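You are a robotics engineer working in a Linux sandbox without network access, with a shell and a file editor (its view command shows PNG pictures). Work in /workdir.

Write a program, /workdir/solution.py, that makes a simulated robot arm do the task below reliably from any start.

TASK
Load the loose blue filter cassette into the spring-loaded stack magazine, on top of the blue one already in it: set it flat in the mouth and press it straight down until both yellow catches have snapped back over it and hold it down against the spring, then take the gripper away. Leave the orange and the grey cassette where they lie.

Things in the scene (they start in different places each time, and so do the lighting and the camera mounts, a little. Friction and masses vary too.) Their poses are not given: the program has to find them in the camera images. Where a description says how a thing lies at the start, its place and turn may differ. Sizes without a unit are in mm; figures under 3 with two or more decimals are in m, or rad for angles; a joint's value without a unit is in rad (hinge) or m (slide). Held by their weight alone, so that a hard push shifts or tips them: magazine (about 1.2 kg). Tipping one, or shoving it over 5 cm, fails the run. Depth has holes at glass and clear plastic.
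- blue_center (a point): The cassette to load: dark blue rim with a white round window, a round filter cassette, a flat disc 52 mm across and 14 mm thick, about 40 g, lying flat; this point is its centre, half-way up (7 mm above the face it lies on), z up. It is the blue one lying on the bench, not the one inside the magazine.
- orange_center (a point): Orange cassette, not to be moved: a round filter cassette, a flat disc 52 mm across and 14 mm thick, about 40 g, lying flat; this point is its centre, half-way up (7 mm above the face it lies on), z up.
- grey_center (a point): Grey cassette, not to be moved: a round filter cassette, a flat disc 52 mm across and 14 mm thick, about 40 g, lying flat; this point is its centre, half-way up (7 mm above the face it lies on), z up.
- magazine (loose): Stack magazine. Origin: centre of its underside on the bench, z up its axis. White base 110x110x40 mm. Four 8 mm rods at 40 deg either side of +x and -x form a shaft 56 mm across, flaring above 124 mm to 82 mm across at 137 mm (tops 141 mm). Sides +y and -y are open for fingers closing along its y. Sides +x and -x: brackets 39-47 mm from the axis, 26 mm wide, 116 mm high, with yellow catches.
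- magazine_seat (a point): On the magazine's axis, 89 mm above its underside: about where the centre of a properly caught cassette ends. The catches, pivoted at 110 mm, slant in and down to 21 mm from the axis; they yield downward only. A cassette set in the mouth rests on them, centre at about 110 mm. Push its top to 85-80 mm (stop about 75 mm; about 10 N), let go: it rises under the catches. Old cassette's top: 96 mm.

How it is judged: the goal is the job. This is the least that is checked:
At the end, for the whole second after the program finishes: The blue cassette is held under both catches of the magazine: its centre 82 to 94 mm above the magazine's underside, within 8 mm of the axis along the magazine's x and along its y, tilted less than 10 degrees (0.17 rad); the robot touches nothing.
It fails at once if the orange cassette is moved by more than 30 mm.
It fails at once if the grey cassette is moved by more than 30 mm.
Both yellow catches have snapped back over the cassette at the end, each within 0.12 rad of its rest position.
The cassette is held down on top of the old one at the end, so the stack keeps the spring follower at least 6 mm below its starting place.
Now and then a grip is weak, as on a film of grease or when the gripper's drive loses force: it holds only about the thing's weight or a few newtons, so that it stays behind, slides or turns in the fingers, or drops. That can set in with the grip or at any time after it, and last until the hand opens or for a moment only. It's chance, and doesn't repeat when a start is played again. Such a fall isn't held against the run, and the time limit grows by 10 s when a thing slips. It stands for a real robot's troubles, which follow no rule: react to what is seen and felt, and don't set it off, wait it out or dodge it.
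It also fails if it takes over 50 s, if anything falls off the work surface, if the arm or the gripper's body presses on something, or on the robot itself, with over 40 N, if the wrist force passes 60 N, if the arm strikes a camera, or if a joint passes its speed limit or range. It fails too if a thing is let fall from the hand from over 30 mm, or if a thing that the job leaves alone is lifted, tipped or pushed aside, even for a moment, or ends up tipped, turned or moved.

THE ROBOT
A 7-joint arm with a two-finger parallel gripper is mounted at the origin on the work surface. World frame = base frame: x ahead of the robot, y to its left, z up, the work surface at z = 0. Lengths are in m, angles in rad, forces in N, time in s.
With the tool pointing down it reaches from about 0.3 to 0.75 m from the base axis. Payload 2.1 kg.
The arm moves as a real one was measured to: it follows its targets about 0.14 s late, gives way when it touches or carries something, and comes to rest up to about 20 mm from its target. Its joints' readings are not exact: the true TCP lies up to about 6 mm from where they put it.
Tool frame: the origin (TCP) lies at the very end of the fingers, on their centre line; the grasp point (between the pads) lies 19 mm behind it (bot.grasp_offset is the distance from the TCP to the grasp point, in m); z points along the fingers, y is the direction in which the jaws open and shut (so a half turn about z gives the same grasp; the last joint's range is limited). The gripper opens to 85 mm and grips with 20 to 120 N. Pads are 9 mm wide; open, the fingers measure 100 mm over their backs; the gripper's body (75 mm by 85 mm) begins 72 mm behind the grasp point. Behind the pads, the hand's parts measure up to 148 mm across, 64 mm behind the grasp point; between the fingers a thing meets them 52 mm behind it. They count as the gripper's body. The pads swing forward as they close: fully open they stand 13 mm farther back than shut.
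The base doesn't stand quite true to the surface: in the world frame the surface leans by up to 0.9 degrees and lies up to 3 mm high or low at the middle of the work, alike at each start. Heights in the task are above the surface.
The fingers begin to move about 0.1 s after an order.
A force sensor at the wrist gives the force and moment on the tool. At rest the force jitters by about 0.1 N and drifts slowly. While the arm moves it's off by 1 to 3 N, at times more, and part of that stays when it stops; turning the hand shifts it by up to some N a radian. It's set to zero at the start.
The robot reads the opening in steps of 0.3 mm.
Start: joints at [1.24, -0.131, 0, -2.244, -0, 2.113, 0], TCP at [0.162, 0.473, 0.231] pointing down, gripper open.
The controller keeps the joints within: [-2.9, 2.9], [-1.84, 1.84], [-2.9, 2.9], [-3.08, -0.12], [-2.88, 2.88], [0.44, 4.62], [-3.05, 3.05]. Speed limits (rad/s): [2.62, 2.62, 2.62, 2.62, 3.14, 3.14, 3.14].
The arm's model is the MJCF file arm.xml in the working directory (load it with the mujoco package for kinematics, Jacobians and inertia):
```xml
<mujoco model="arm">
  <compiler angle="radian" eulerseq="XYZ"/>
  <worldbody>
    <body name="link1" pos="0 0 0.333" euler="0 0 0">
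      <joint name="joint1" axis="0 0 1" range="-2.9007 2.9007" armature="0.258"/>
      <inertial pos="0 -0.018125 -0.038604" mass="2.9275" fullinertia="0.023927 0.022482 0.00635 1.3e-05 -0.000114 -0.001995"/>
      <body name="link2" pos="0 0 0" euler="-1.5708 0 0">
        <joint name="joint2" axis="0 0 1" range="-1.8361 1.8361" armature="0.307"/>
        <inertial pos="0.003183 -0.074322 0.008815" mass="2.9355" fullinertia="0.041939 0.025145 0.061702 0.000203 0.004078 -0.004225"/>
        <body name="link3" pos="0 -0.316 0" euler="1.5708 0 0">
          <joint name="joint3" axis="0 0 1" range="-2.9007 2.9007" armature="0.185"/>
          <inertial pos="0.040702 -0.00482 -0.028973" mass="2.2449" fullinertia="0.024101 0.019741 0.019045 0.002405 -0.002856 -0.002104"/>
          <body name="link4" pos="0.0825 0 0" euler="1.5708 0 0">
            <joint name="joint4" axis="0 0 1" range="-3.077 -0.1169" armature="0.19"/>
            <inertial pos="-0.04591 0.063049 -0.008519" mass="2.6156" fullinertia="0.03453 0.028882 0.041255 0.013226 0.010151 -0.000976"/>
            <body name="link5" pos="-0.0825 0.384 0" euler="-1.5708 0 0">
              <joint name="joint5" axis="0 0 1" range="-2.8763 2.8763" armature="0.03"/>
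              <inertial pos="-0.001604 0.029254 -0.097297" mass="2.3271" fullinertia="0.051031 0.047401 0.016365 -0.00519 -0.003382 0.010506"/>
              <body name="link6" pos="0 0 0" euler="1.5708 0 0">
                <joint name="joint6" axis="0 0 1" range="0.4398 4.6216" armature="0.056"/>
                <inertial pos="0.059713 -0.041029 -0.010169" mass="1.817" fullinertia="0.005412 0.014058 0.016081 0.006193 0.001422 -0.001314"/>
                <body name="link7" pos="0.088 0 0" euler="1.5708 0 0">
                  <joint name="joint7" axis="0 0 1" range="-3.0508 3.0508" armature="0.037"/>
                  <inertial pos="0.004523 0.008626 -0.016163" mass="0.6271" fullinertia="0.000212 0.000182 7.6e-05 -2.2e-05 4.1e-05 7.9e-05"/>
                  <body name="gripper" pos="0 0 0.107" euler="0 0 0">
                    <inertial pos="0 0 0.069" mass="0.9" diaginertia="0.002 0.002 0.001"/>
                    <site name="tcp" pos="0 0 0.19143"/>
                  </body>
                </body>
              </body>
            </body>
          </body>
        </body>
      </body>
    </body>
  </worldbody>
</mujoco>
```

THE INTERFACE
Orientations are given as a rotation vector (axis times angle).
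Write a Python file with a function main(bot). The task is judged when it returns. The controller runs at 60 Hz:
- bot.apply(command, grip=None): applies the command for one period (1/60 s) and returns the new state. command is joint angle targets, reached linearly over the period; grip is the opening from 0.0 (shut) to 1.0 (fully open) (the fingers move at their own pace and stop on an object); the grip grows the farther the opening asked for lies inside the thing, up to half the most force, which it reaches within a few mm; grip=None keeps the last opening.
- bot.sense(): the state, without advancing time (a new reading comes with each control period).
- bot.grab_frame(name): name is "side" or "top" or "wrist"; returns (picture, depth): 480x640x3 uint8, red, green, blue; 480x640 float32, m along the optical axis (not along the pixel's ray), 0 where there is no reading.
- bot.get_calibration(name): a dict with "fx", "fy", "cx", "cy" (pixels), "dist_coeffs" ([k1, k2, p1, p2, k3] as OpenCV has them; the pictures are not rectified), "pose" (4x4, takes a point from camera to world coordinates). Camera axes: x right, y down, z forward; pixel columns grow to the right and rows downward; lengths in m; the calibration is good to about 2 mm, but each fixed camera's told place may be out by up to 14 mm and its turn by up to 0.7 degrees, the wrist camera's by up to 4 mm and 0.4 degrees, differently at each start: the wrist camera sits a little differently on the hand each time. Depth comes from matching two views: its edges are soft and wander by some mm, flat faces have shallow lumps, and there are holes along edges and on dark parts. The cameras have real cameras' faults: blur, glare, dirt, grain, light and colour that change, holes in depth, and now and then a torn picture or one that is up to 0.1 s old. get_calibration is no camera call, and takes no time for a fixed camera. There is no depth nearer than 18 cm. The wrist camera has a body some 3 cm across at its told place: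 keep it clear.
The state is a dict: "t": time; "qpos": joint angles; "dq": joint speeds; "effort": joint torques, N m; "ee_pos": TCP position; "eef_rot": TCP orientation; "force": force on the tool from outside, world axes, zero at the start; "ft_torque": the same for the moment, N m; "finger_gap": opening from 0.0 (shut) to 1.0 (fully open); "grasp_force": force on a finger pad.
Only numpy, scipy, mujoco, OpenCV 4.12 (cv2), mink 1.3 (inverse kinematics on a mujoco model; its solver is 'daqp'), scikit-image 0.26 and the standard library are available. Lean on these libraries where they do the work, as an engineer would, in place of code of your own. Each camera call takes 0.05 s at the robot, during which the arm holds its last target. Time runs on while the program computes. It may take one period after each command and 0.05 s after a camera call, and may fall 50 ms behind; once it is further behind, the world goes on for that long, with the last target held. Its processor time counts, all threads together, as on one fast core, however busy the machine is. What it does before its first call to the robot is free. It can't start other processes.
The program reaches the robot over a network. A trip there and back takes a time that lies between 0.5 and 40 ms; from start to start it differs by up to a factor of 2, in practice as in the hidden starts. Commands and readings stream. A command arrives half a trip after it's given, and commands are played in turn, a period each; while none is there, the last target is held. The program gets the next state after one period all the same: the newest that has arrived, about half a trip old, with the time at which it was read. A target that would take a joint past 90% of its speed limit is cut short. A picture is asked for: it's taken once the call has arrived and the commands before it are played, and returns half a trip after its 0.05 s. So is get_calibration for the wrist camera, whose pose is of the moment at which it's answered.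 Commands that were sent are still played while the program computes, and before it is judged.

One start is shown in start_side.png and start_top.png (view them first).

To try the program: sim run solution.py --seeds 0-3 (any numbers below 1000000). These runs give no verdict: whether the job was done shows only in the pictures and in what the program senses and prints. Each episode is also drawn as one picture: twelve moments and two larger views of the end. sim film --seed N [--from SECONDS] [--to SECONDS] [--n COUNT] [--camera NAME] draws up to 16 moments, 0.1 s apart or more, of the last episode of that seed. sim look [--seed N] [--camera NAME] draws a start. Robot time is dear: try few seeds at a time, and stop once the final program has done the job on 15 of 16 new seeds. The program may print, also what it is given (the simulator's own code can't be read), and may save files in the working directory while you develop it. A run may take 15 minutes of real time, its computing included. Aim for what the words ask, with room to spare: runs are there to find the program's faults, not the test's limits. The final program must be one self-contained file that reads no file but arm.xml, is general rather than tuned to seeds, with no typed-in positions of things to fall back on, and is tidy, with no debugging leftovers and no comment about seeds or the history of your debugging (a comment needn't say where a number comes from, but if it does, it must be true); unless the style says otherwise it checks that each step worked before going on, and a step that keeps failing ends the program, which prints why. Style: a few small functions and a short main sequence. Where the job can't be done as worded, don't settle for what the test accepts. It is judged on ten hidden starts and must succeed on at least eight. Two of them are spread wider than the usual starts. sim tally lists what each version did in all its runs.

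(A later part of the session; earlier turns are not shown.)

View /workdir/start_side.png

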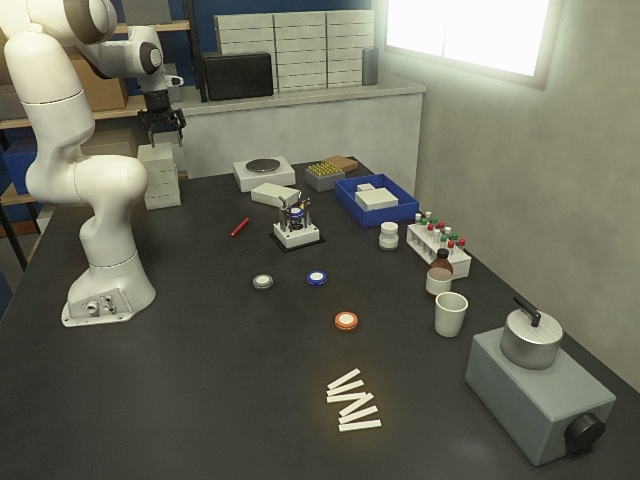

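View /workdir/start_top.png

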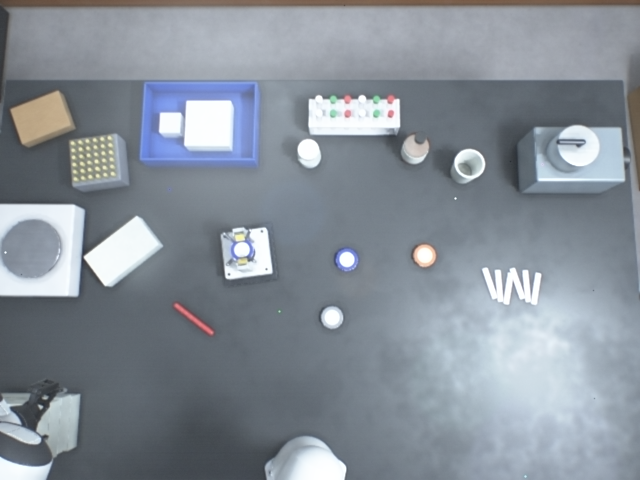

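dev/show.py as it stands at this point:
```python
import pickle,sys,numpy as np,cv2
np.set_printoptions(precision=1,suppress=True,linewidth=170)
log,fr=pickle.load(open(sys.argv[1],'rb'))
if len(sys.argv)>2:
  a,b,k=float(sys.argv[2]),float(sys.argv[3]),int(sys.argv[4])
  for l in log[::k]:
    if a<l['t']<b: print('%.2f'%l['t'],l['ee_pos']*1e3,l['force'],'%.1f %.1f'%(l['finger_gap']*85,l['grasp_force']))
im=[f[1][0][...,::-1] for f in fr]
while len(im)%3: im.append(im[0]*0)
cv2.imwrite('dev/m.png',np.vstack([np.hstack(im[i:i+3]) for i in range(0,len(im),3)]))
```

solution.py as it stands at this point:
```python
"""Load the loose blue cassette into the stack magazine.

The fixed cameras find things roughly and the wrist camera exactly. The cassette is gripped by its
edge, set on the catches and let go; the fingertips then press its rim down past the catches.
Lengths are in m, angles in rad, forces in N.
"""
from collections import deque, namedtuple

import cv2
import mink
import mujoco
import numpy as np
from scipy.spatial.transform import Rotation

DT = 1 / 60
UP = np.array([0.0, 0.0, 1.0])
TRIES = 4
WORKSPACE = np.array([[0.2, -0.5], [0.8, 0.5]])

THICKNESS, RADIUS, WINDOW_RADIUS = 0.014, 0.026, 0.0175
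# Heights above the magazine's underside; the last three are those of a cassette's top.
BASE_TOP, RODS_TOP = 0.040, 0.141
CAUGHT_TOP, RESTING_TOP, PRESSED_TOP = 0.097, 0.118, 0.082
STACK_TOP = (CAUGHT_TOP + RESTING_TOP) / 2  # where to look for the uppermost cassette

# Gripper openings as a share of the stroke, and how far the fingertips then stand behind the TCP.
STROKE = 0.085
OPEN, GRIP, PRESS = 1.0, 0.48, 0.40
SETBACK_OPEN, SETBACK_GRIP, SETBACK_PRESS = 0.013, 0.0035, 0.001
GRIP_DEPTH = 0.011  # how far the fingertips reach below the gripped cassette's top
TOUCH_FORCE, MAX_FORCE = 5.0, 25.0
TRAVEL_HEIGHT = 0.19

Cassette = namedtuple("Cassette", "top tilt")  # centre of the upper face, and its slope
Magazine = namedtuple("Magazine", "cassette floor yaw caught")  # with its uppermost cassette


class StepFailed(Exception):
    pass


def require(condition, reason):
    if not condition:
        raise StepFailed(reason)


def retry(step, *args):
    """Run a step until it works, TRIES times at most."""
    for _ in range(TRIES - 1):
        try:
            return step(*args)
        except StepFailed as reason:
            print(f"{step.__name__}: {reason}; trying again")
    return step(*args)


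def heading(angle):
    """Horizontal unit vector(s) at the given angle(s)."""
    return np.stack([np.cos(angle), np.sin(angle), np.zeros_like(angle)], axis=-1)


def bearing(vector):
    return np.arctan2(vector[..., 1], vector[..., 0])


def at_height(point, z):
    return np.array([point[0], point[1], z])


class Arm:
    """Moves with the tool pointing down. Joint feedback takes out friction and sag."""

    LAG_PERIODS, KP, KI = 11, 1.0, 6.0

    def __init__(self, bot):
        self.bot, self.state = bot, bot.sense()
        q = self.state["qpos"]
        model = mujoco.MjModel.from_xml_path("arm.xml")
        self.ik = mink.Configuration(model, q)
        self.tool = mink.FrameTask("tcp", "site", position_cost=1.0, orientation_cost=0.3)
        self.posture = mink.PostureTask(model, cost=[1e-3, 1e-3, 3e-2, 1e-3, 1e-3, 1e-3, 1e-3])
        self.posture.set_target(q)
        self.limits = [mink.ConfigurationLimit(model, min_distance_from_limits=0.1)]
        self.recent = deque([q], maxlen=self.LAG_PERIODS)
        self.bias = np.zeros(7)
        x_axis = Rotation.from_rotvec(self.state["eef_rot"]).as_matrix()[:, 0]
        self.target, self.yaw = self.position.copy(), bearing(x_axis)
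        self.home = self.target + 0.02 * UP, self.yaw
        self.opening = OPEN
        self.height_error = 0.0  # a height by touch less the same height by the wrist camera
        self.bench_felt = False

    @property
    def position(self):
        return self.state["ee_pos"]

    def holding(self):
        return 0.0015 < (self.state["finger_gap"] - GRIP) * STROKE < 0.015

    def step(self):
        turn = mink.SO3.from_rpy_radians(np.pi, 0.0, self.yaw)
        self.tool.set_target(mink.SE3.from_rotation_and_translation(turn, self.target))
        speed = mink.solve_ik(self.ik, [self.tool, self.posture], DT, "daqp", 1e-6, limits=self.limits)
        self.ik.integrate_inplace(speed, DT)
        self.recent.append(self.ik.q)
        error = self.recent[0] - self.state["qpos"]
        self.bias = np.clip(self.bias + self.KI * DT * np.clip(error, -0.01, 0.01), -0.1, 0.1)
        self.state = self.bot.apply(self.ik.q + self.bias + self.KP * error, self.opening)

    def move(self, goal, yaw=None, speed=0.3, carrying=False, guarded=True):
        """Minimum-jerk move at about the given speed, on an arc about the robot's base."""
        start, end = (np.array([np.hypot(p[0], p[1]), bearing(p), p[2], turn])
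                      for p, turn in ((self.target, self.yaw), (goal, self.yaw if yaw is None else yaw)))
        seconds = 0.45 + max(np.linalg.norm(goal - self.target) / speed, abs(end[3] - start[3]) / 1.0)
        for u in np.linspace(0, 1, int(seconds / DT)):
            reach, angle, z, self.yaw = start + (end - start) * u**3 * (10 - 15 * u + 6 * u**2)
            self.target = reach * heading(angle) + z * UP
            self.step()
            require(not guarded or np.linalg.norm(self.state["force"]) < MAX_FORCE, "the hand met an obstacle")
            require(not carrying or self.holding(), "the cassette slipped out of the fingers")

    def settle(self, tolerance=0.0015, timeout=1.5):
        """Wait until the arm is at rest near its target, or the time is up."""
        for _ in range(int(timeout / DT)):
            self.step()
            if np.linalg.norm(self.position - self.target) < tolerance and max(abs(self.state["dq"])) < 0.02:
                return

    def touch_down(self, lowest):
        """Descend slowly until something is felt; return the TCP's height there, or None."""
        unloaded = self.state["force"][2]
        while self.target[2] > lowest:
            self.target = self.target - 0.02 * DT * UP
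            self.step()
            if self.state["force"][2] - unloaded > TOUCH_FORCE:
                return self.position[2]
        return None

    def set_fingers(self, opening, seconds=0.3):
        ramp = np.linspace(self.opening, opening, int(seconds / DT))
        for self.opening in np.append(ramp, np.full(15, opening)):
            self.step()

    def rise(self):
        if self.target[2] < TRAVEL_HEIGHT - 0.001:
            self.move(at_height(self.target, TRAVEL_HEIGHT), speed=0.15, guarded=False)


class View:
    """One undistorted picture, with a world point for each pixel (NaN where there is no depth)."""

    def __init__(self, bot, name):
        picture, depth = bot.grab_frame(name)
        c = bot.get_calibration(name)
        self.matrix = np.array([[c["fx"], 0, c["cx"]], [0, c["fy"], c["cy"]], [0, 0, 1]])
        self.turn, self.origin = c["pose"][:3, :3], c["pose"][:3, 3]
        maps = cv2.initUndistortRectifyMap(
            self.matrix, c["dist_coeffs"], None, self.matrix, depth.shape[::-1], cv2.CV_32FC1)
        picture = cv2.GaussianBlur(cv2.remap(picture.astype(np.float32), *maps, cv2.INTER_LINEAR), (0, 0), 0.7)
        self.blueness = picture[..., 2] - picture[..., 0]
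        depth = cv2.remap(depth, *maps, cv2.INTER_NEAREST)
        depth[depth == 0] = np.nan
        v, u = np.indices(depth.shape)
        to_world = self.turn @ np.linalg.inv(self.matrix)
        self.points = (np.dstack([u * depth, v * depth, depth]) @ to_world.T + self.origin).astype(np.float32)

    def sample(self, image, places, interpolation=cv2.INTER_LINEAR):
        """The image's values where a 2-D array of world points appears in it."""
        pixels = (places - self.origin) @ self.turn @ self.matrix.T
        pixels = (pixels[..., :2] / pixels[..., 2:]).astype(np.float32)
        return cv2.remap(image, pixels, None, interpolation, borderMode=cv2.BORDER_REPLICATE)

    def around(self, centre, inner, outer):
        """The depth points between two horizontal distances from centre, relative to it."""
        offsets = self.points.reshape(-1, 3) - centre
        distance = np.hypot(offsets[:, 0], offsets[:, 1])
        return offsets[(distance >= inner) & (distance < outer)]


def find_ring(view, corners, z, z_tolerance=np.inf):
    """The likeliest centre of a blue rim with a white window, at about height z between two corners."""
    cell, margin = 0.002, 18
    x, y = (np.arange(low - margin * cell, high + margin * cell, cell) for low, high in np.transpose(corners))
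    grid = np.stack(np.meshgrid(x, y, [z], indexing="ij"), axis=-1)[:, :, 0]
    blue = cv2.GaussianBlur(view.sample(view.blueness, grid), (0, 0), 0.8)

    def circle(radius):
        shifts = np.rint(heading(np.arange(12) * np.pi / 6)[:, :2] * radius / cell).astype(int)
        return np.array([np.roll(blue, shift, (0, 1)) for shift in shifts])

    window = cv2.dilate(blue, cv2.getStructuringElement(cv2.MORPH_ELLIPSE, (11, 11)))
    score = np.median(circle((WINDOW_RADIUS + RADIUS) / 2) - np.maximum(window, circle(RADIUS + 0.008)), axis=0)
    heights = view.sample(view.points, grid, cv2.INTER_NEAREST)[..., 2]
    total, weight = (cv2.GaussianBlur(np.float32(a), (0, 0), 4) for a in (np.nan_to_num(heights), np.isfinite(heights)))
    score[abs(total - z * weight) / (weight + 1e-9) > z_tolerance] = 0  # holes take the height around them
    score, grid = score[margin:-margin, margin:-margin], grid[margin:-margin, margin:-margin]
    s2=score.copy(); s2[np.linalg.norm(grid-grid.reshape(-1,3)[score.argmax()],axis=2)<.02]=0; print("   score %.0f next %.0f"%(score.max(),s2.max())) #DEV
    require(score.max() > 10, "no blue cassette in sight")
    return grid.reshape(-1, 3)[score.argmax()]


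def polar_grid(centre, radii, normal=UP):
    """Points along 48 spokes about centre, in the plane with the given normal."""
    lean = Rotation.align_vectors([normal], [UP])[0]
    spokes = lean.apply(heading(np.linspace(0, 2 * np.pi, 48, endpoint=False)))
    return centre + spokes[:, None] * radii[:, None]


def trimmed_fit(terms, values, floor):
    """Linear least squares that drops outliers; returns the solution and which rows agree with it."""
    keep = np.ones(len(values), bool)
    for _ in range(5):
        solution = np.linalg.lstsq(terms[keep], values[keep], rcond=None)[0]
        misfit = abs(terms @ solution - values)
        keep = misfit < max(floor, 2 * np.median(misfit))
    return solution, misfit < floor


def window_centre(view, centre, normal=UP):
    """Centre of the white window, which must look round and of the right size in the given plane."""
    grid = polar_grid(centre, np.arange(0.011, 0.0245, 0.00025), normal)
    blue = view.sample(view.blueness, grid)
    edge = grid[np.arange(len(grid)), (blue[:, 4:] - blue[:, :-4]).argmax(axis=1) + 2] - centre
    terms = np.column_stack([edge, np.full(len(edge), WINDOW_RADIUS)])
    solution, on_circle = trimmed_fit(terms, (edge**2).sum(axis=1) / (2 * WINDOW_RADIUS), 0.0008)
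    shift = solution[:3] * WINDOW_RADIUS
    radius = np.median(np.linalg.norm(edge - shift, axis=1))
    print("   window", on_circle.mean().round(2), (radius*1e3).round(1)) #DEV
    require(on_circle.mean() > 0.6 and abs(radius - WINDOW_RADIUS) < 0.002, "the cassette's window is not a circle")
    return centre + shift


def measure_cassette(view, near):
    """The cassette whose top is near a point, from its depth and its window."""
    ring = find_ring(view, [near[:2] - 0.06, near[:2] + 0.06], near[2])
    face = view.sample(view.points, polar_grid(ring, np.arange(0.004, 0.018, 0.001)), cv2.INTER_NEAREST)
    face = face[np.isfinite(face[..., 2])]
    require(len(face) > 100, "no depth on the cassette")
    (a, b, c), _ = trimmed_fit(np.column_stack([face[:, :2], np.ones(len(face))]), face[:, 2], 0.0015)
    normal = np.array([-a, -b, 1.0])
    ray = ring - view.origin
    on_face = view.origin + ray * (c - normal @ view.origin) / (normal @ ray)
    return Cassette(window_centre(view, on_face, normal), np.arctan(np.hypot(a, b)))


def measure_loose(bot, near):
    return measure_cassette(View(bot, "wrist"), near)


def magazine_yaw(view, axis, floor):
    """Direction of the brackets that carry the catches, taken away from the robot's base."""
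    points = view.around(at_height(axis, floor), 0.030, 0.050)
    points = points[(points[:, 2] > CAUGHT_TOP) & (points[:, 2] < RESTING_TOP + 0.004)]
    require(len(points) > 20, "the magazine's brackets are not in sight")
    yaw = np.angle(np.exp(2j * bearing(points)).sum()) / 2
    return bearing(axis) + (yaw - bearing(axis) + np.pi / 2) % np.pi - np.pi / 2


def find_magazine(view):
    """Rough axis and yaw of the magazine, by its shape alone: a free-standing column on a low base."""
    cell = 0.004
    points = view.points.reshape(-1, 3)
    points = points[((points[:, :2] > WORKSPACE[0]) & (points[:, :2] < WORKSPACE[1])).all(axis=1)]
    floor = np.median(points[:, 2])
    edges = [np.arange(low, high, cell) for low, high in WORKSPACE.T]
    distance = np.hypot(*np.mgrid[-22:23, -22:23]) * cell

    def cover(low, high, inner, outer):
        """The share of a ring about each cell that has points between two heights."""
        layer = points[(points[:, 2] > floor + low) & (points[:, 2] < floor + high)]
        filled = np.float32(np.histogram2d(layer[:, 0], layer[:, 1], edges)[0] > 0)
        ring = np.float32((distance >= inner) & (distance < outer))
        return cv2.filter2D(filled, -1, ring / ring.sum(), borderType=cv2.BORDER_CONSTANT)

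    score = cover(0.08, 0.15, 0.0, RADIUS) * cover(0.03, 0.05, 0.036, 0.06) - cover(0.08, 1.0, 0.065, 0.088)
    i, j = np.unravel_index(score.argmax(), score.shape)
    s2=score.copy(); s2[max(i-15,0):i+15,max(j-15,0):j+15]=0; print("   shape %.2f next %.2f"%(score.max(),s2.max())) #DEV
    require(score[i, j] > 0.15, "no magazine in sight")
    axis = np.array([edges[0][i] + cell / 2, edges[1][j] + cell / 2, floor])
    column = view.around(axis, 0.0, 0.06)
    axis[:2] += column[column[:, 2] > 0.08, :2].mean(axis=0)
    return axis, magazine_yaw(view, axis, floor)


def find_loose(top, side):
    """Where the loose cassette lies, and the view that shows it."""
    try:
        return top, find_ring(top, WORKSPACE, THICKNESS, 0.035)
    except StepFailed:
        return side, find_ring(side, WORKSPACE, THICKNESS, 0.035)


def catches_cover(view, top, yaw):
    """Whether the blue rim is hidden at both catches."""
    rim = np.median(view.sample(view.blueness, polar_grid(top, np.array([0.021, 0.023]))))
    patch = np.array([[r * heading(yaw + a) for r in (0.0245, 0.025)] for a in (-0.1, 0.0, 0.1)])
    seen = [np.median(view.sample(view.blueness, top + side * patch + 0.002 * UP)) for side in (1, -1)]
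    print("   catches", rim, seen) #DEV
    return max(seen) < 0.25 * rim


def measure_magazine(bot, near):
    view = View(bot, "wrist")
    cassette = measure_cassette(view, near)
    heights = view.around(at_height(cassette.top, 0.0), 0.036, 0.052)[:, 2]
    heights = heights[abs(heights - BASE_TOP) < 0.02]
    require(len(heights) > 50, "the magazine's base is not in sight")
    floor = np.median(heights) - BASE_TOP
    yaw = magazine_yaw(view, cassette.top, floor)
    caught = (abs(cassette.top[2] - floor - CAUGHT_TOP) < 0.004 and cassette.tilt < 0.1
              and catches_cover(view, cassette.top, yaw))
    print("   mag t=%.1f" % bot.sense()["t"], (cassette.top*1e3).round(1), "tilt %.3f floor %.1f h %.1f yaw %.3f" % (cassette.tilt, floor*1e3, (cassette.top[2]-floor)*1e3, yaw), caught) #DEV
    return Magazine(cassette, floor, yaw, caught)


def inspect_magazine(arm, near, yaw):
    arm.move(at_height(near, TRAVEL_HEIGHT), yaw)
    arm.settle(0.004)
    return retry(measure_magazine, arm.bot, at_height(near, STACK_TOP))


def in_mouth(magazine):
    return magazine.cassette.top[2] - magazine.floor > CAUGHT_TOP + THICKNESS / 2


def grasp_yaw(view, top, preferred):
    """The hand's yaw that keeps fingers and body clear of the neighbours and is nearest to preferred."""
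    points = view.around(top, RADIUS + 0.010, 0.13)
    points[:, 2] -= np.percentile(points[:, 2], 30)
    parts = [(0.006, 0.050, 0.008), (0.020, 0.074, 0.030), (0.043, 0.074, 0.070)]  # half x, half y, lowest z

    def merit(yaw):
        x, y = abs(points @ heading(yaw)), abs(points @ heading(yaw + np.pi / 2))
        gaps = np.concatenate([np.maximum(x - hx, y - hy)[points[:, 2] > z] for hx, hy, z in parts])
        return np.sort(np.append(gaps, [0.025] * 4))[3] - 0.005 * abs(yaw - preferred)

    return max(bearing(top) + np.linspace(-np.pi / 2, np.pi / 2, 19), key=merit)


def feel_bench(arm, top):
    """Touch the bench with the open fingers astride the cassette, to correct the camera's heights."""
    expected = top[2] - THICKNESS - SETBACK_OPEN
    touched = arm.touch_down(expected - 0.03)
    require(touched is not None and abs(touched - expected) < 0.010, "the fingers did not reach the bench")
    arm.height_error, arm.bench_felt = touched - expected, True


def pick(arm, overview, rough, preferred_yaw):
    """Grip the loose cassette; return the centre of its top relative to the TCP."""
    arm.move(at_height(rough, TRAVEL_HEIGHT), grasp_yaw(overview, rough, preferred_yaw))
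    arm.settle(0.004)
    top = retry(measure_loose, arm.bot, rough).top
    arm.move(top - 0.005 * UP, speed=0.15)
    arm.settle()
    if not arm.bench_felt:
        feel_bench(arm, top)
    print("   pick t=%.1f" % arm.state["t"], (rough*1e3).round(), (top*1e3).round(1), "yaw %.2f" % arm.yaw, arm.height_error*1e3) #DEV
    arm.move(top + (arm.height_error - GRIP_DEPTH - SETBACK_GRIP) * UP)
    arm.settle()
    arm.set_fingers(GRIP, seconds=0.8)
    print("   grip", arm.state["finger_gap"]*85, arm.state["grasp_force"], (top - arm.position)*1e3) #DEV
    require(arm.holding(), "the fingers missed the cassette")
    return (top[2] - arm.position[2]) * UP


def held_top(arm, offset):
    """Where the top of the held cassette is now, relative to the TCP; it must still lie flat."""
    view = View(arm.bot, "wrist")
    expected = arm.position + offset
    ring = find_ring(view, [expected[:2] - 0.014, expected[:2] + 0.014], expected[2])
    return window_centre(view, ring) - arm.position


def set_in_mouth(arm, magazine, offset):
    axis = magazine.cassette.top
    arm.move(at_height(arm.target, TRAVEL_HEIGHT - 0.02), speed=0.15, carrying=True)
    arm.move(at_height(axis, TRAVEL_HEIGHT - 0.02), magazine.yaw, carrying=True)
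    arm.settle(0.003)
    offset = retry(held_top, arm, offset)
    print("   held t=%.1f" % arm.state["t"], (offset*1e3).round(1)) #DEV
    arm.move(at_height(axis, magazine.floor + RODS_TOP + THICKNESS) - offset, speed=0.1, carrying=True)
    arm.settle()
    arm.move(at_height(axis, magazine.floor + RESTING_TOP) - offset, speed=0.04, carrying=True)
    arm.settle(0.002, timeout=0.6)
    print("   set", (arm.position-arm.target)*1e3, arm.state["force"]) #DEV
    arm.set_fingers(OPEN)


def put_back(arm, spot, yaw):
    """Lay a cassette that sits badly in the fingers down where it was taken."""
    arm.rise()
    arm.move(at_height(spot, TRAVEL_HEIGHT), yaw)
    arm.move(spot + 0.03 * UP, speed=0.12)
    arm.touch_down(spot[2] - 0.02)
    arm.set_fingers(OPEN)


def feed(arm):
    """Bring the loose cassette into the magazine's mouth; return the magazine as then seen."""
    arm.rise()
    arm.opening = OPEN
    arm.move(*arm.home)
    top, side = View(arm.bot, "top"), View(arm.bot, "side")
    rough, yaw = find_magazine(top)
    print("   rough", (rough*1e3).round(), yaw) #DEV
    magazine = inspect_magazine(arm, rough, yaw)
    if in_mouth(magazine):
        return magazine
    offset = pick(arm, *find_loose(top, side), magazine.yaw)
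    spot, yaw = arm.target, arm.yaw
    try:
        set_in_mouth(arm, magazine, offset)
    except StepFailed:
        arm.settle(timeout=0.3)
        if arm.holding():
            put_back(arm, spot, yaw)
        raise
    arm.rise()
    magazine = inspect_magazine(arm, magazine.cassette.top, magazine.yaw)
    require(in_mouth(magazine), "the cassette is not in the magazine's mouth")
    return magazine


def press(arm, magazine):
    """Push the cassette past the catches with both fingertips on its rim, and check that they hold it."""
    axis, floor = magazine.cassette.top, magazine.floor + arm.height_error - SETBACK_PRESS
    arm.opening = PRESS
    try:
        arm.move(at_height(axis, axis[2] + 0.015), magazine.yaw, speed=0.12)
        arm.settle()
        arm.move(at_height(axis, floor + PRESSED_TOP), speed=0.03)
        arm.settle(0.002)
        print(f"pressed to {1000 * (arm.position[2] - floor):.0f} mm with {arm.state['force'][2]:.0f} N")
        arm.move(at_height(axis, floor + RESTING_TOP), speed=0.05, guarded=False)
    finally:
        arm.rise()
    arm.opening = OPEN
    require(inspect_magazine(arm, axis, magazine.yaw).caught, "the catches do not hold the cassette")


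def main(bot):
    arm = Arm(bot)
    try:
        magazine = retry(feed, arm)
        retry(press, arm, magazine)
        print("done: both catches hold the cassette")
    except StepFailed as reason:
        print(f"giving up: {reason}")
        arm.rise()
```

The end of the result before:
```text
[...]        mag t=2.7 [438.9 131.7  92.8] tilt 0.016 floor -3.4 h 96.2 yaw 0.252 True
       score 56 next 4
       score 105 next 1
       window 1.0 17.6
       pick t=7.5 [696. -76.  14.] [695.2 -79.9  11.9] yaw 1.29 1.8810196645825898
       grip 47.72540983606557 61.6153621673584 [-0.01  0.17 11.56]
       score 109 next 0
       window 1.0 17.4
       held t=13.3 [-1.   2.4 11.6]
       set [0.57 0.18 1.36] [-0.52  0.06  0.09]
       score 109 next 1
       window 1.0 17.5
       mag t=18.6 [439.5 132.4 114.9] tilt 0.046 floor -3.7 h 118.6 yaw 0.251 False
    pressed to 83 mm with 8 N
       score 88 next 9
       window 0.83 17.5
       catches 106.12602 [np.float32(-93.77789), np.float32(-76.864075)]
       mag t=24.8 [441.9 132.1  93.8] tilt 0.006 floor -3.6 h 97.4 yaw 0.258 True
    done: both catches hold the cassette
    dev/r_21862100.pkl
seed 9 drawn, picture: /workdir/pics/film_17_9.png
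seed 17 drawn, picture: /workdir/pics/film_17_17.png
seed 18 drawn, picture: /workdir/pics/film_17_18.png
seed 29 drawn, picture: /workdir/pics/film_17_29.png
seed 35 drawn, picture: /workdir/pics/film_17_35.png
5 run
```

```bash
cd /workdir; python dev/show.py dev/r_21858955.pkl 7.1 7.9 1
```

```text
7.12 [512.2 -22.7 -10.2] [-0.3 -0.6 -0.1] 85.1 0.0
7.13 [512.2 -22.7 -10.7] [-0.3 -0.3 -0.3] 85.1 0.0
7.15 [512.2 -22.7 -11.2] [-0.3 -0.9 -0.2] 85.1 0.0
7.17 [512.3 -22.7 -11.7] [-0.3 -0.5 -0.1] 85.1 0.0
7.18 [512.3 -22.7 -12.2] [-0.2 -0.7  0.1] 85.1 0.0
7.20 [512.3 -22.7 -12.7] [-0.  -0.7 -0.2] 85.1 0.0
7.22 [512.4 -22.7 -13.3] [-0.1 -0.7 -0.2] 85.1 0.0
7.23 [512.5 -22.7 -13.8] [-0.4 -0.4 -0.3] 85.1 0.0
7.25 [512.6 -22.7 -14.3] [-0.5 -0.6 -0.7] 85.1 0.0
7.27 [512.7 -22.7 -14.8] [-3.6 -0.6 13.9] 85.1 8.7
7.28 [512.9 -22.7 -14.9] [-12.7  -0.2  24.2] 85.1 12.9
7.30 [512.9 -22.7 -14.6] [-1.1 -0.3  0.6] 85.1 0.1
7.32 [513.2 -22.7 -14.5] [-0.  -0.4 -0. ] 85.1 0.0
7.33 [513.4 -22.7 -14.5] [ 0.  -0.7  0.1] 85.1 0.0
7.35 [513.6 -22.7 -14.6] [-0.4 -0.2  0.4] 85.1 0.0
7.37 [513.8 -22.7 -14.7] [-2.2 -0.9  4.8] 85.1 2.5
7.38 [513.8 -22.7 -14.8] [-4.1 -0.9 12.6] 85.1 6.9
7.40 [513.8 -22.7 -14.7] [-5.1 -0.8  8.2] 85.1 3.6
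7.42 [513.8 -22.7 -14.7] [-4.3 -0.9 10.3] 85.1 5.6
7.43 [513.8 -22.7 -14.7] [-4.3 -0.5  8.9] 85.1 4.4
7.45 [513.8 -22.7 -14.7] [-4.1 -0.3  8.7] 85.1 4.2
7.47 [513.8 -22.7 -14.7] [-4.  -0.7  9.7] 85.1 5.2
7.48 [513.8 -22.7 -14.7] [-4.2 -0.8  7.8] 85.1 3.7
7.50 [513.8 -22.7 -14.7] [-4.  -0.9  9.7] 85.1 5.3
7.52 [513.8 -22.7 -14.7] [-4.2 -0.8  7.9] 85.1 3.8
7.53 [513.8 -22.7 -14.7] [-4.  -0.6  9.1] 85.1 4.9
7.55 [513.8 -22.7 -14.7] [-4.2 -0.4  8.6] 85.1 4.4
7.57 [513.8 -22.7 -14.7] [-4.  -0.6  8.7] 85.1 4.4
7.58 [513.8 -22.7 -14.7] [-4.  -0.7  9.3] 85.1 4.8
7.60 [513.8 -22.7 -14.7] [-4.1 -0.6  8.3] 85.1 4.1
7.62 [513.8 -22.7 -14.7] [-4.  -0.7  9.5] 85.1 4.9
7.63 [513.9 -22.7 -14.7] [-4.3 -0.4  8.2] 85.1 4.1
7.65 [513.9 -22.7 -14.7] [-4.4 -0.7  8.8] 85.1 4.5
7.67 [513.9 -22.7 -14.7] [-4.6 -0.6  8.2] 85.1 4.1
7.68 [513.9 -22.7 -14.7] [-4.8 -0.5  8. ] 85.1 4.0
7.70 [513.9 -22.7 -14.7] [-4.6 -0.7  7.2] 85.1 3.8
7.72 [513.9 -22.7 -14.6] [-4.2 -0.7  5.6] 85.1 2.9
7.73 [513.9 -22.7 -14.6] [-3.  -0.7  3.2] 85.1 1.6
7.75 [514.  -22.7 -14.6] [-2.1 -0.4  0.7] 85.1 0.5
7.77 [514.2 -22.7 -14.5] [-0.7 -0.2 -0.6] 85.1 0.0
7.78 [514.5 -22.7 -14.3] [-1.  -0.3 -0.8] 85.1 0.0
7.80 [515.  -22.7 -14. ] [-0.7 -0.2 -1.3] 85.1 0.0
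7.82 [515.5 -22.8 -13.6] [-0.6 -0.1 -1.3] 85.1 0.0
7.83 [516.  -22.8 -13. ] [ 0.  -0.  -1.7] 85.1 0.0
7.85 [516.5 -22.8 -12.2] [-0.1 -0.2 -1.8] 85.1 0.0
7.87 [516.9 -22.9 -11.3] [-0.3 -0.3 -2.1] 85.1 0.0
7.88 [517.3 -22.9 -10.1] [-0.6 -0.4 -2. ] 85.1 0.0
```

```bash
cd /workdir; python - <<'E'
s=open('solution.py').read()
def rep(a,b):
    global s
    assert s.count(a)==1,a
    s=s.replace(a,b)
rep("        self.bias = np.zeros(7)\n","        self.bias = np.zeros(7)\n        self.forces = deque([self.state[\"force\"]], maxlen=5)\n")
rep('''    def holding(self):
''','''    @property
    def force(self):
        return np.mean(self.forces, axis=0)

    def holding(self):
        """Whether the fingers stand wider than GRIP, by about as much as a cassette keeps them."""
''')
rep("self.opening)\n\n    def move","self.opening)\n        self.forces.append(self.state[\"force\"])\n\n    def move")
rep('np.linalg.norm(self.state["force"])','np.linalg.norm(self.force)')
rep('unloaded = self.state["force"][2]','unloaded = self.force[2]')
rep('if self.state["force"][2] - unloaded','if self.force[2] - unloaded')
rep("{arm.state['force'][2]:.0f}","{arm.force[2]:.0f}")
rep("        arm.settle(timeout=0.3)\n","        arm.set_fingers(GRIP)\n")
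rep("    arm.rise()\n    arm.opening = OPEN\n    arm.move(*arm.home)","    arm.opening = OPEN\n    arm.rise()\n    arm.move(*arm.home)")
rep("abs(end[3] - start[3]) / 1.0)","abs(end[3] - start[3]) / TURN_SPEED)")
rep("TRAVEL_HEIGHT = 0.19\n","TRAVEL_HEIGHT, TURN_SPEED = 0.19, 0.9\n")
rep('''        for self.opening in np.append(ramp, np.full(15, opening)):
''','''        for value in np.append(ramp, np.full(15, opening)):
            self.opening = value
''')
rep('''    require(inspect_magazine(arm, axis, magazine.yaw).caught, "the catches do not hold the cassette")
''','''    magazine = inspect_magazine(arm, axis, magazine.yaw)
    require(magazine.caught, "the catches do not hold the cassette")
    return magazine
''')
rep('''        retry(press, arm, magazine)
        print("done: both catches hold the cassette")
''','''        cassette, floor, *_ = retry(press, arm, magazine)
        print(f"done: both catches hold the cassette, its top at {1000 * (cassette.top[2] - floor):.0f} mm, "
              f"tilted {np.degrees(cassette.tilt):.0f} deg")
''')
rep('''    total, weight = (cv2.GaussianBlur(np.float32(a), (0, 0), 4) for a in (np.nan_to_num(heights), np.isfinite(heights)))
''','''    total = cv2.GaussianBlur(np.nan_to_num(heights), (0, 0), 4)
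    weight = cv2.GaussianBlur(np.float32(np.isfinite(heights)), (0, 0), 4)
''')
open('dev/solution_dev.py','w').write(s)
open('solution.py','w').write(''.join(l for l in s.splitlines(True) if '#DEV' not in l))
E
cat solution.py; sim run solution.py --seeds 100-103
```

```text
"""Load the loose blue cassette into the stack magazine.

The fixed cameras find things roughly and the wrist camera exactly. The cassette is gripped by its
edge, set on the catches and let go; the fingertips then press its rim down past the catches.
Lengths are in m, angles in rad, forces in N.
"""
from collections import deque, namedtuple

import cv2
import mink
import mujoco
import numpy as np
from scipy.spatial.transform import Rotation

DT = 1 / 60
UP = np.array([0.0, 0.0, 1.0])
TRIES = 4
WORKSPACE = np.array([[0.2, -0.5], [0.8, 0.5]])

THICKNESS, RADIUS, WINDOW_RADIUS = 0.014, 0.026, 0.0175
# Heights above the magazine's underside; the last three are those of a cassette's top.
BASE_TOP, RODS_TOP = 0.040, 0.141
CAUGHT_TOP, RESTING_TOP, PRESSED_TOP = 0.097, 0.118, 0.082
STACK_TOP = (CAUGHT_TOP + RESTING_TOP) / 2  # where to look for the uppermost cassette

# Gripper openings as a share of the stroke, and how far the fingertips then stand behind the TCP.
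STROKE = 0.085
OPEN, GRIP, PRESS = 1.0, 0.48, 0.40
SETBACK_OPEN, SETBACK_GRIP, SETBACK_PRESS = 0.013, 0.0035, 0.001
GRIP_DEPTH = 0.011  # how far the fingertips reach below the gripped cassette's top
TOUCH_FORCE, MAX_FORCE = 5.0, 25.0
TRAVEL_HEIGHT, TURN_SPEED = 0.19, 0.9

Cassette = namedtuple("Cassette", "top tilt")  # centre of the upper face, and its slope
Magazine = namedtuple("Magazine", "cassette floor yaw caught")  # with its uppermost cassette


class StepFailed(Exception):
    pass


def require(condition, reason):
    if not condition:
        raise StepFailed(reason)


def retry(step, *args):
    """Run a step until it works, TRIES times at most."""
    for _ in range(TRIES - 1):
        try:
            return step(*args)
        except StepFailed as reason:
            print(f"{step.__name__}: {reason}; trying again")
    return step(*args)


def heading(angle):
    """Horizontal unit vector(s) at the given angle(s)."""
    return np.stack([np.cos(angle), np.sin(angle), np.zeros_like(angle)], axis=-1)


def bearing(vector):
    return np.arctan2(vector[..., 1], vector[..., 0])


def at_height(point, z):
    return np.array([point[0], point[1], z])


class Arm:
    """Moves with the tool pointing down. Joint feedback takes out friction and sag."""

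    LAG_PERIODS, KP, KI = 11, 1.0, 6.0

    def __init__(self, bot):
        self.bot, self.state = bot, bot.sense()
        q = self.state["qpos"]
        model = mujoco.MjModel.from_xml_path("arm.xml")
        self.ik = mink.Configuration(model, q)
        self.tool = mink.FrameTask("tcp", "site", position_cost=1.0, orientation_cost=0.3)
        self.posture = mink.PostureTask(model, cost=[1e-3, 1e-3, 3e-2, 1e-3, 1e-3, 1e-3, 1e-3])
        self.posture.set_target(q)
        self.limits = [mink.ConfigurationLimit(model, min_distance_from_limits=0.1)]
        self.recent = deque([q], maxlen=self.LAG_PERIODS)
        self.bias = np.zeros(7)
        self.forces = deque([self.state["force"]], maxlen=5)
        x_axis = Rotation.from_rotvec(self.state["eef_rot"]).as_matrix()[:, 0]
        self.target, self.yaw = self.position.copy(), bearing(x_axis)
        self.home = self.target + 0.02 * UP, self.yaw
        self.opening = OPEN
        self.height_error = 0.0  # a height by touch less the same height by the wrist camera
        self.bench_felt = False

    @property
    def position(self):
        return self.state["ee_pos"]

    @property
    def force(self):
        return np.mean(self.forces, axis=0)

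    def holding(self):
        """Whether the fingers stand wider than GRIP, by about as much as a cassette keeps them."""
        return 0.0015 < (self.state["finger_gap"] - GRIP) * STROKE < 0.015

    def step(self):
        turn = mink.SO3.from_rpy_radians(np.pi, 0.0, self.yaw)
        self.tool.set_target(mink.SE3.from_rotation_and_translation(turn, self.target))
        speed = mink.solve_ik(self.ik, [self.tool, self.posture], DT, "daqp", 1e-6, limits=self.limits)
        self.ik.integrate_inplace(speed, DT)
        self.recent.append(self.ik.q)
        error = self.recent[0] - self.state["qpos"]
        self.bias = np.clip(self.bias + self.KI * DT * np.clip(error, -0.01, 0.01), -0.1, 0.1)
        self.state = self.bot.apply(self.ik.q + self.bias + self.KP * error, self.opening)
        self.forces.append(self.state["force"])

    def move(self, goal, yaw=None, speed=0.3, carrying=False, guarded=True):
        """Minimum-jerk move at about the given speed, on an arc about the robot's base."""
        start, end = (np.array([np.hypot(p[0], p[1]), bearing(p), p[2], turn])
                      for p, turn in ((self.target, self.yaw), (goal, self.yaw if yaw is None else yaw)))
        seconds = 0.45 + max(np.linalg.norm(goal - self.target) / speed, abs(end[3] - start[3]) / TURN_SPEED)
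        for u in np.linspace(0, 1, int(seconds / DT)):
            reach, angle, z, self.yaw = start + (end - start) * u**3 * (10 - 15 * u + 6 * u**2)
            self.target = reach * heading(angle) + z * UP
            self.step()
            require(not guarded or np.linalg.norm(self.force) < MAX_FORCE, "the hand met an obstacle")
            require(not carrying or self.holding(), "the cassette slipped out of the fingers")

    def settle(self, tolerance=0.0015, timeout=1.5):
        """Wait until the arm is at rest near its target, or the time is up."""
        for _ in range(int(timeout / DT)):
            self.step()
            if np.linalg.norm(self.position - self.target) < tolerance and max(abs(self.state["dq"])) < 0.02:
                return

    def touch_down(self, lowest):
        """Descend slowly until something is felt; return the TCP's height there, or None."""
        unloaded = self.force[2]
        while self.target[2] > lowest:
            self.target = self.target - 0.02 * DT * UP
            self.step()
            if self.force[2] - unloaded > TOUCH_FORCE:
                return self.position[2]
        return None

    def set_fingers(self, opening, seconds=0.3):
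        ramp = np.linspace(self.opening, opening, int(seconds / DT))
        for value in np.append(ramp, np.full(15, opening)):
            self.opening = value
            self.step()

    def rise(self):
        if self.target[2] < TRAVEL_HEIGHT - 0.001:
            self.move(at_height(self.target, TRAVEL_HEIGHT), speed=0.15, guarded=False)


class View:
    """One undistorted picture, with a world point for each pixel (NaN where there is no depth)."""

    def __init__(self, bot, name):
        picture, depth = bot.grab_frame(name)
        c = bot.get_calibration(name)
        self.matrix = np.array([[c["fx"], 0, c["cx"]], [0, c["fy"], c["cy"]], [0, 0, 1]])
        self.turn, self.origin = c["pose"][:3, :3], c["pose"][:3, 3]
        maps = cv2.initUndistortRectifyMap(
            self.matrix, c["dist_coeffs"], None, self.matrix, depth.shape[::-1], cv2.CV_32FC1)
        picture = cv2.GaussianBlur(cv2.remap(picture.astype(np.float32), *maps, cv2.INTER_LINEAR), (0, 0), 0.7)
        self.blueness = picture[..., 2] - picture[..., 0]
        depth = cv2.remap(depth, *maps, cv2.INTER_NEAREST)
        depth[depth == 0] = np.nan
        v, u = np.indices(depth.shape)
        to_world = self.turn @ np.linalg.inv(self.matrix)
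        self.points = (np.dstack([u * depth, v * depth, depth]) @ to_world.T + self.origin).astype(np.float32)

    def sample(self, image, places, interpolation=cv2.INTER_LINEAR):
        """The image's values where a 2-D array of world points appears in it."""
        pixels = (places - self.origin) @ self.turn @ self.matrix.T
        pixels = (pixels[..., :2] / pixels[..., 2:]).astype(np.float32)
        return cv2.remap(image, pixels, None, interpolation, borderMode=cv2.BORDER_REPLICATE)

    def around(self, centre, inner, outer):
        """The depth points between two horizontal distances from centre, relative to it."""
        offsets = self.points.reshape(-1, 3) - centre
        distance = np.hypot(offsets[:, 0], offsets[:, 1])
        return offsets[(distance >= inner) & (distance < outer)]


def find_ring(view, corners, z, z_tolerance=np.inf):
    """The likeliest centre of a blue rim with a white window, at about height z between two corners."""
    cell, margin = 0.002, 18
    x, y = (np.arange(low - margin * cell, high + margin * cell, cell) for low, high in np.transpose(corners))
    grid = np.stack(np.meshgrid(x, y, [z], indexing="ij"), axis=-1)[:, :, 0]
    blue = cv2.GaussianBlur(view.sample(view.blueness, grid), (0, 0), 0.8)

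    def circle(radius):
        shifts = np.rint(heading(np.arange(12) * np.pi / 6)[:, :2] * radius / cell).astype(int)
        return np.array([np.roll(blue, shift, (0, 1)) for shift in shifts])

    window = cv2.dilate(blue, cv2.getStructuringElement(cv2.MORPH_ELLIPSE, (11, 11)))
    score = np.median(circle((WINDOW_RADIUS + RADIUS) / 2) - np.maximum(window, circle(RADIUS + 0.008)), axis=0)
    heights = view.sample(view.points, grid, cv2.INTER_NEAREST)[..., 2]
    total = cv2.GaussianBlur(np.nan_to_num(heights), (0, 0), 4)
    weight = cv2.GaussianBlur(np.float32(np.isfinite(heights)), (0, 0), 4)
    score[abs(total - z * weight) / (weight + 1e-9) > z_tolerance] = 0  # holes take the height around them
    score, grid = score[margin:-margin, margin:-margin], grid[margin:-margin, margin:-margin]
    require(score.max() > 10, "no blue cassette in sight")
    return grid.reshape(-1, 3)[score.argmax()]


def polar_grid(centre, radii, normal=UP):
    """Points along 48 spokes about centre, in the plane with the given normal."""
    lean = Rotation.align_vectors([normal], [UP])[0]
    spokes = lean.apply(heading(np.linspace(0, 2 * np.pi, 48, endpoint=False)))
    return centre + spokes[:, None] * radii[:, None]


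def trimmed_fit(terms, values, floor):
    """Linear least squares that drops outliers; returns the solution and which rows agree with it."""
    keep = np.ones(len(values), bool)
    for _ in range(5):
        solution = np.linalg.lstsq(terms[keep], values[keep], rcond=None)[0]
        misfit = abs(terms @ solution - values)
        keep = misfit < max(floor, 2 * np.median(misfit))
    return solution, misfit < floor


def window_centre(view, centre, normal=UP):
    """Centre of the white window, which must look round and of the right size in the given plane."""
    grid = polar_grid(centre, np.arange(0.011, 0.0245, 0.00025), normal)
    blue = view.sample(view.blueness, grid)
    edge = grid[np.arange(len(grid)), (blue[:, 4:] - blue[:, :-4]).argmax(axis=1) + 2] - centre
    terms = np.column_stack([edge, np.full(len(edge), WINDOW_RADIUS)])
    solution, on_circle = trimmed_fit(terms, (edge**2).sum(axis=1) / (2 * WINDOW_RADIUS), 0.0008)
    shift = solution[:3] * WINDOW_RADIUS
    radius = np.median(np.linalg.norm(edge - shift, axis=1))
    require(on_circle.mean() > 0.6 and abs(radius - WINDOW_RADIUS) < 0.002, "the cassette's window is not a circle")
    return centre + shift


def measure_cassette(view, near):
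    """The cassette whose top is near a point, from its depth and its window."""
    ring = find_ring(view, [near[:2] - 0.06, near[:2] + 0.06], near[2])
    face = view.sample(view.points, polar_grid(ring, np.arange(0.004, 0.018, 0.001)), cv2.INTER_NEAREST)
    face = face[np.isfinite(face[..., 2])]
    require(len(face) > 100, "no depth on the cassette")
    (a, b, c), _ = trimmed_fit(np.column_stack([face[:, :2], np.ones(len(face))]), face[:, 2], 0.0015)
    normal = np.array([-a, -b, 1.0])
    ray = ring - view.origin
    on_face = view.origin + ray * (c - normal @ view.origin) / (normal @ ray)
    return Cassette(window_centre(view, on_face, normal), np.arctan(np.hypot(a, b)))


def measure_loose(bot, near):
    return measure_cassette(View(bot, "wrist"), near)


def magazine_yaw(view, axis, floor):
    """Direction of the brackets that carry the catches, taken away from the robot's base."""
    points = view.around(at_height(axis, floor), 0.030, 0.050)
    points = points[(points[:, 2] > CAUGHT_TOP) & (points[:, 2] < RESTING_TOP + 0.004)]
    require(len(points) > 20, "the magazine's brackets are not in sight")
    yaw = np.angle(np.exp(2j * bearing(points)).sum()) / 2
    return bearing(axis) + (yaw - bearing(axis) + np.pi / 2) % np.pi - np.pi / 2


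def find_magazine(view):
    """Rough axis and yaw of the magazine, by its shape alone: a free-standing column on a low base."""
    cell = 0.004
    points = view.points.reshape(-1, 3)
    points = points[((points[:, :2] > WORKSPACE[0]) & (points[:, :2] < WORKSPACE[1])).all(axis=1)]
    floor = np.median(points[:, 2])
    edges = [np.arange(low, high, cell) for low, high in WORKSPACE.T]
    distance = np.hypot(*np.mgrid[-22:23, -22:23]) * cell

    def cover(low, high, inner, outer):
        """The share of a ring about each cell that has points between two heights."""
        layer = points[(points[:, 2] > floor + low) & (points[:, 2] < floor + high)]
        filled = np.float32(np.histogram2d(layer[:, 0], layer[:, 1], edges)[0] > 0)
        ring = np.float32((distance >= inner) & (distance < outer))
        return cv2.filter2D(filled, -1, ring / ring.sum(), borderType=cv2.BORDER_CONSTANT)

    score = cover(0.08, 0.15, 0.0, RADIUS) * cover(0.03, 0.05, 0.036, 0.06) - cover(0.08, 1.0, 0.065, 0.088)
    i, j = np.unravel_index(score.argmax(), score.shape)
    require(score[i, j] > 0.15, "no magazine in sight")
    axis = np.array([edges[0][i] + cell / 2, edges[1][j] + cell / 2, floor])
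    column = view.around(axis, 0.0, 0.06)
    axis[:2] += column[column[:, 2] > 0.08, :2].mean(axis=0)
    return axis, magazine_yaw(view, axis, floor)


def find_loose(top, side):
    """Where the loose cassette lies, and the view that shows it."""
    try:
        return top, find_ring(top, WORKSPACE, THICKNESS, 0.035)
    except StepFailed:
        return side, find_ring(side, WORKSPACE, THICKNESS, 0.035)


def catches_cover(view, top, yaw):
    """Whether the blue rim is hidden at both catches."""
    rim = np.median(view.sample(view.blueness, polar_grid(top, np.array([0.021, 0.023]))))
    patch = np.array([[r * heading(yaw + a) for r in (0.0245, 0.025)] for a in (-0.1, 0.0, 0.1)])
    seen = [np.median(view.sample(view.blueness, top + side * patch + 0.002 * UP)) for side in (1, -1)]
    return max(seen) < 0.25 * rim


def measure_magazine(bot, near):
    view = View(bot, "wrist")
    cassette = measure_cassette(view, near)
    heights = view.around(at_height(cassette.top, 0.0), 0.036, 0.052)[:, 2]
    heights = heights[abs(heights - BASE_TOP) < 0.02]
    require(len(heights) > 50, "the magazine's base is not in sight")
    floor = np.median(heights) - BASE_TOP
    yaw = magazine_yaw(view, cassette.top, floor)
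    caught = (abs(cassette.top[2] - floor - CAUGHT_TOP) < 0.004 and cassette.tilt < 0.1
              and catches_cover(view, cassette.top, yaw))
    return Magazine(cassette, floor, yaw, caught)


def inspect_magazine(arm, near, yaw):
    arm.move(at_height(near, TRAVEL_HEIGHT), yaw)
    arm.settle(0.004)
    return retry(measure_magazine, arm.bot, at_height(near, STACK_TOP))


def in_mouth(magazine):
    return magazine.cassette.top[2] - magazine.floor > CAUGHT_TOP + THICKNESS / 2


def grasp_yaw(view, top, preferred):
    """The hand's yaw that keeps fingers and body clear of the neighbours and is nearest to preferred."""
    points = view.around(top, RADIUS + 0.010, 0.13)
    points[:, 2] -= np.percentile(points[:, 2], 30)
    parts = [(0.006, 0.050, 0.008), (0.020, 0.074, 0.030), (0.043, 0.074, 0.070)]  # half x, half y, lowest z

    def merit(yaw):
        x, y = abs(points @ heading(yaw)), abs(points @ heading(yaw + np.pi / 2))
        gaps = np.concatenate([np.maximum(x - hx, y - hy)[points[:, 2] > z] for hx, hy, z in parts])
        return np.sort(np.append(gaps, [0.025] * 4))[3] - 0.005 * abs(yaw - preferred)

    return max(bearing(top) + np.linspace(-np.pi / 2, np.pi / 2, 19), key=merit)


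def feel_bench(arm, top):
    """Touch the bench with the open fingers astride the cassette, to correct the camera's heights."""
    expected = top[2] - THICKNESS - SETBACK_OPEN
    touched = arm.touch_down(expected - 0.03)
    require(touched is not None and abs(touched - expected) < 0.010, "the fingers did not reach the bench")
    arm.height_error, arm.bench_felt = touched - expected, True


def pick(arm, overview, rough, preferred_yaw):
    """Grip the loose cassette; return the centre of its top relative to the TCP."""
    arm.move(at_height(rough, TRAVEL_HEIGHT), grasp_yaw(overview, rough, preferred_yaw))
    arm.settle(0.004)
    top = retry(measure_loose, arm.bot, rough).top
    arm.move(top - 0.005 * UP, speed=0.15)
    arm.settle()
    if not arm.bench_felt:
        feel_bench(arm, top)
    arm.move(top + (arm.height_error - GRIP_DEPTH - SETBACK_GRIP) * UP)
    arm.settle()
    arm.set_fingers(GRIP, seconds=0.8)
    require(arm.holding(), "the fingers missed the cassette")
    return (top[2] - arm.position[2]) * UP


def held_top(arm, offset):
    """Where the top of the held cassette is now, relative to the TCP; it must still lie flat."""
    view = View(arm.bot, "wrist")
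    expected = arm.position + offset
    ring = find_ring(view, [expected[:2] - 0.014, expected[:2] + 0.014], expected[2])
    return window_centre(view, ring) - arm.position


def set_in_mouth(arm, magazine, offset):
    axis = magazine.cassette.top
    arm.move(at_height(arm.target, TRAVEL_HEIGHT - 0.02), speed=0.15, carrying=True)
    arm.move(at_height(axis, TRAVEL_HEIGHT - 0.02), magazine.yaw, carrying=True)
    arm.settle(0.003)
    offset = retry(held_top, arm, offset)
    arm.move(at_height(axis, magazine.floor + RODS_TOP + THICKNESS) - offset, speed=0.1, carrying=True)
    arm.settle()
    arm.move(at_height(axis, magazine.floor + RESTING_TOP) - offset, speed=0.04, carrying=True)
    arm.settle(0.002, timeout=0.6)
    arm.set_fingers(OPEN)


def put_back(arm, spot, yaw):
    """Lay a cassette that sits badly in the fingers down where it was taken."""
    arm.rise()
    arm.move(at_height(spot, TRAVEL_HEIGHT), yaw)
    arm.move(spot + 0.03 * UP, speed=0.12)
    arm.touch_down(spot[2] - 0.02)
    arm.set_fingers(OPEN)


def feed(arm):
    """Bring the loose cassette into the magazine's mouth; return the magazine as then seen."""
    arm.opening = OPEN
    arm.rise()
    arm.move(*arm.home)
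    top, side = View(arm.bot, "top"), View(arm.bot, "side")
    rough, yaw = find_magazine(top)
    magazine = inspect_magazine(arm, rough, yaw)
    if in_mouth(magazine):
        return magazine
    offset = pick(arm, *find_loose(top, side), magazine.yaw)
    spot, yaw = arm.target, arm.yaw
    try:
        set_in_mouth(arm, magazine, offset)
    except StepFailed:
        arm.set_fingers(GRIP)
        if arm.holding():
            put_back(arm, spot, yaw)
        raise
    arm.rise()
    magazine = inspect_magazine(arm, magazine.cassette.top, magazine.yaw)
    require(in_mouth(magazine), "the cassette is not in the magazine's mouth")
    return magazine


def press(arm, magazine):
    """Push the cassette past the catches with both fingertips on its rim, and check that they hold it."""
    axis, floor = magazine.cassette.top, magazine.floor + arm.height_error - SETBACK_PRESS
    arm.opening = PRESS
    try:
        arm.move(at_height(axis, axis[2] + 0.015), magazine.yaw, speed=0.12)
        arm.settle()
        arm.move(at_height(axis, floor + PRESSED_TOP), speed=0.03)
        arm.settle(0.002)
        print(f"pressed to {1000 * (arm.position[2] - floor):.0f} mm with {arm.force[2]:.0f} N")
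        arm.move(at_height(axis, floor + RESTING_TOP), speed=0.05, guarded=False)
    finally:
        arm.rise()
    arm.opening = OPEN
    magazine = inspect_magazine(arm, axis, magazine.yaw)
    require(magazine.caught, "the catches do not hold the cassette")
    return magazine


def main(bot):
    arm = Arm(bot)
    try:
        magazine = retry(feed, arm)
        cassette, floor, *_ = retry(press, arm, magazine)
        print(f"done: both catches hold the cassette, its top at {1000 * (cassette.top[2] - floor):.0f} mm, "
              f"tilted {np.degrees(cassette.tilt):.0f} deg")
    except StepFailed as reason:
        print(f"giving up: {reason}")
        arm.rise()
seed 100: ran (25.87 s, 0.06 s of it while the program computed)
  peaks (forces smoothed over 0.04 s; joint_speed as a share of its limit): {'wrist_N': 8.25, 'joint_speed': 0.32}
  printed:
    pressed to 83 mm with 7 N
    done: both catches hold the cassette, its top at 97 mm, tilted 0 deg
seed 101: ran (27.66 s, 0.06 s of it while the program computed)
  peaks (forces smoothed over 0.04 s; joint_speed as a share of its limit): {'wrist_N': 8.64, 'joint_speed': 0.33}
  printed:
    pressed to 82 mm with 7 N
    done: both catches hold the cassette, its top at 98 mm, tilted 1 deg
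seed 102: ran (26.32 s, 0.06 s of it while the program computed)
  peaks (forces smoothed over 0.04 s; joint_speed as a share of its limit): {'wrist_N': 13.13, 'joint_speed': 0.61}
  printed:
    pressed to 83 mm with 8 N
    done: both catches hold the cassette, its top at 97 mm, tilted 0 deg
seed 103: ran (27.42 s, 0.07 s of it while the program computed)
  peaks (forces smoothed over 0.04 s; joint_speed as a share of its limit): {'wrist_N': 9.82, 'joint_speed': 0.34}
  printed:
    pressed to 83 mm with 7 N
    done: both catches hold the cassette, its top at 97 mm, tilted 1 deg
seed 100 drawn, picture: /workdir/pics/film_21_100.png
seed 101 drawn, picture: /workdir/pics/film_21_101.png
seed 102 drawn, picture: /workdir/pics/film_21_102.png
seed 103 drawn, picture: /workdir/pics/film_21_103.png
4 run
```

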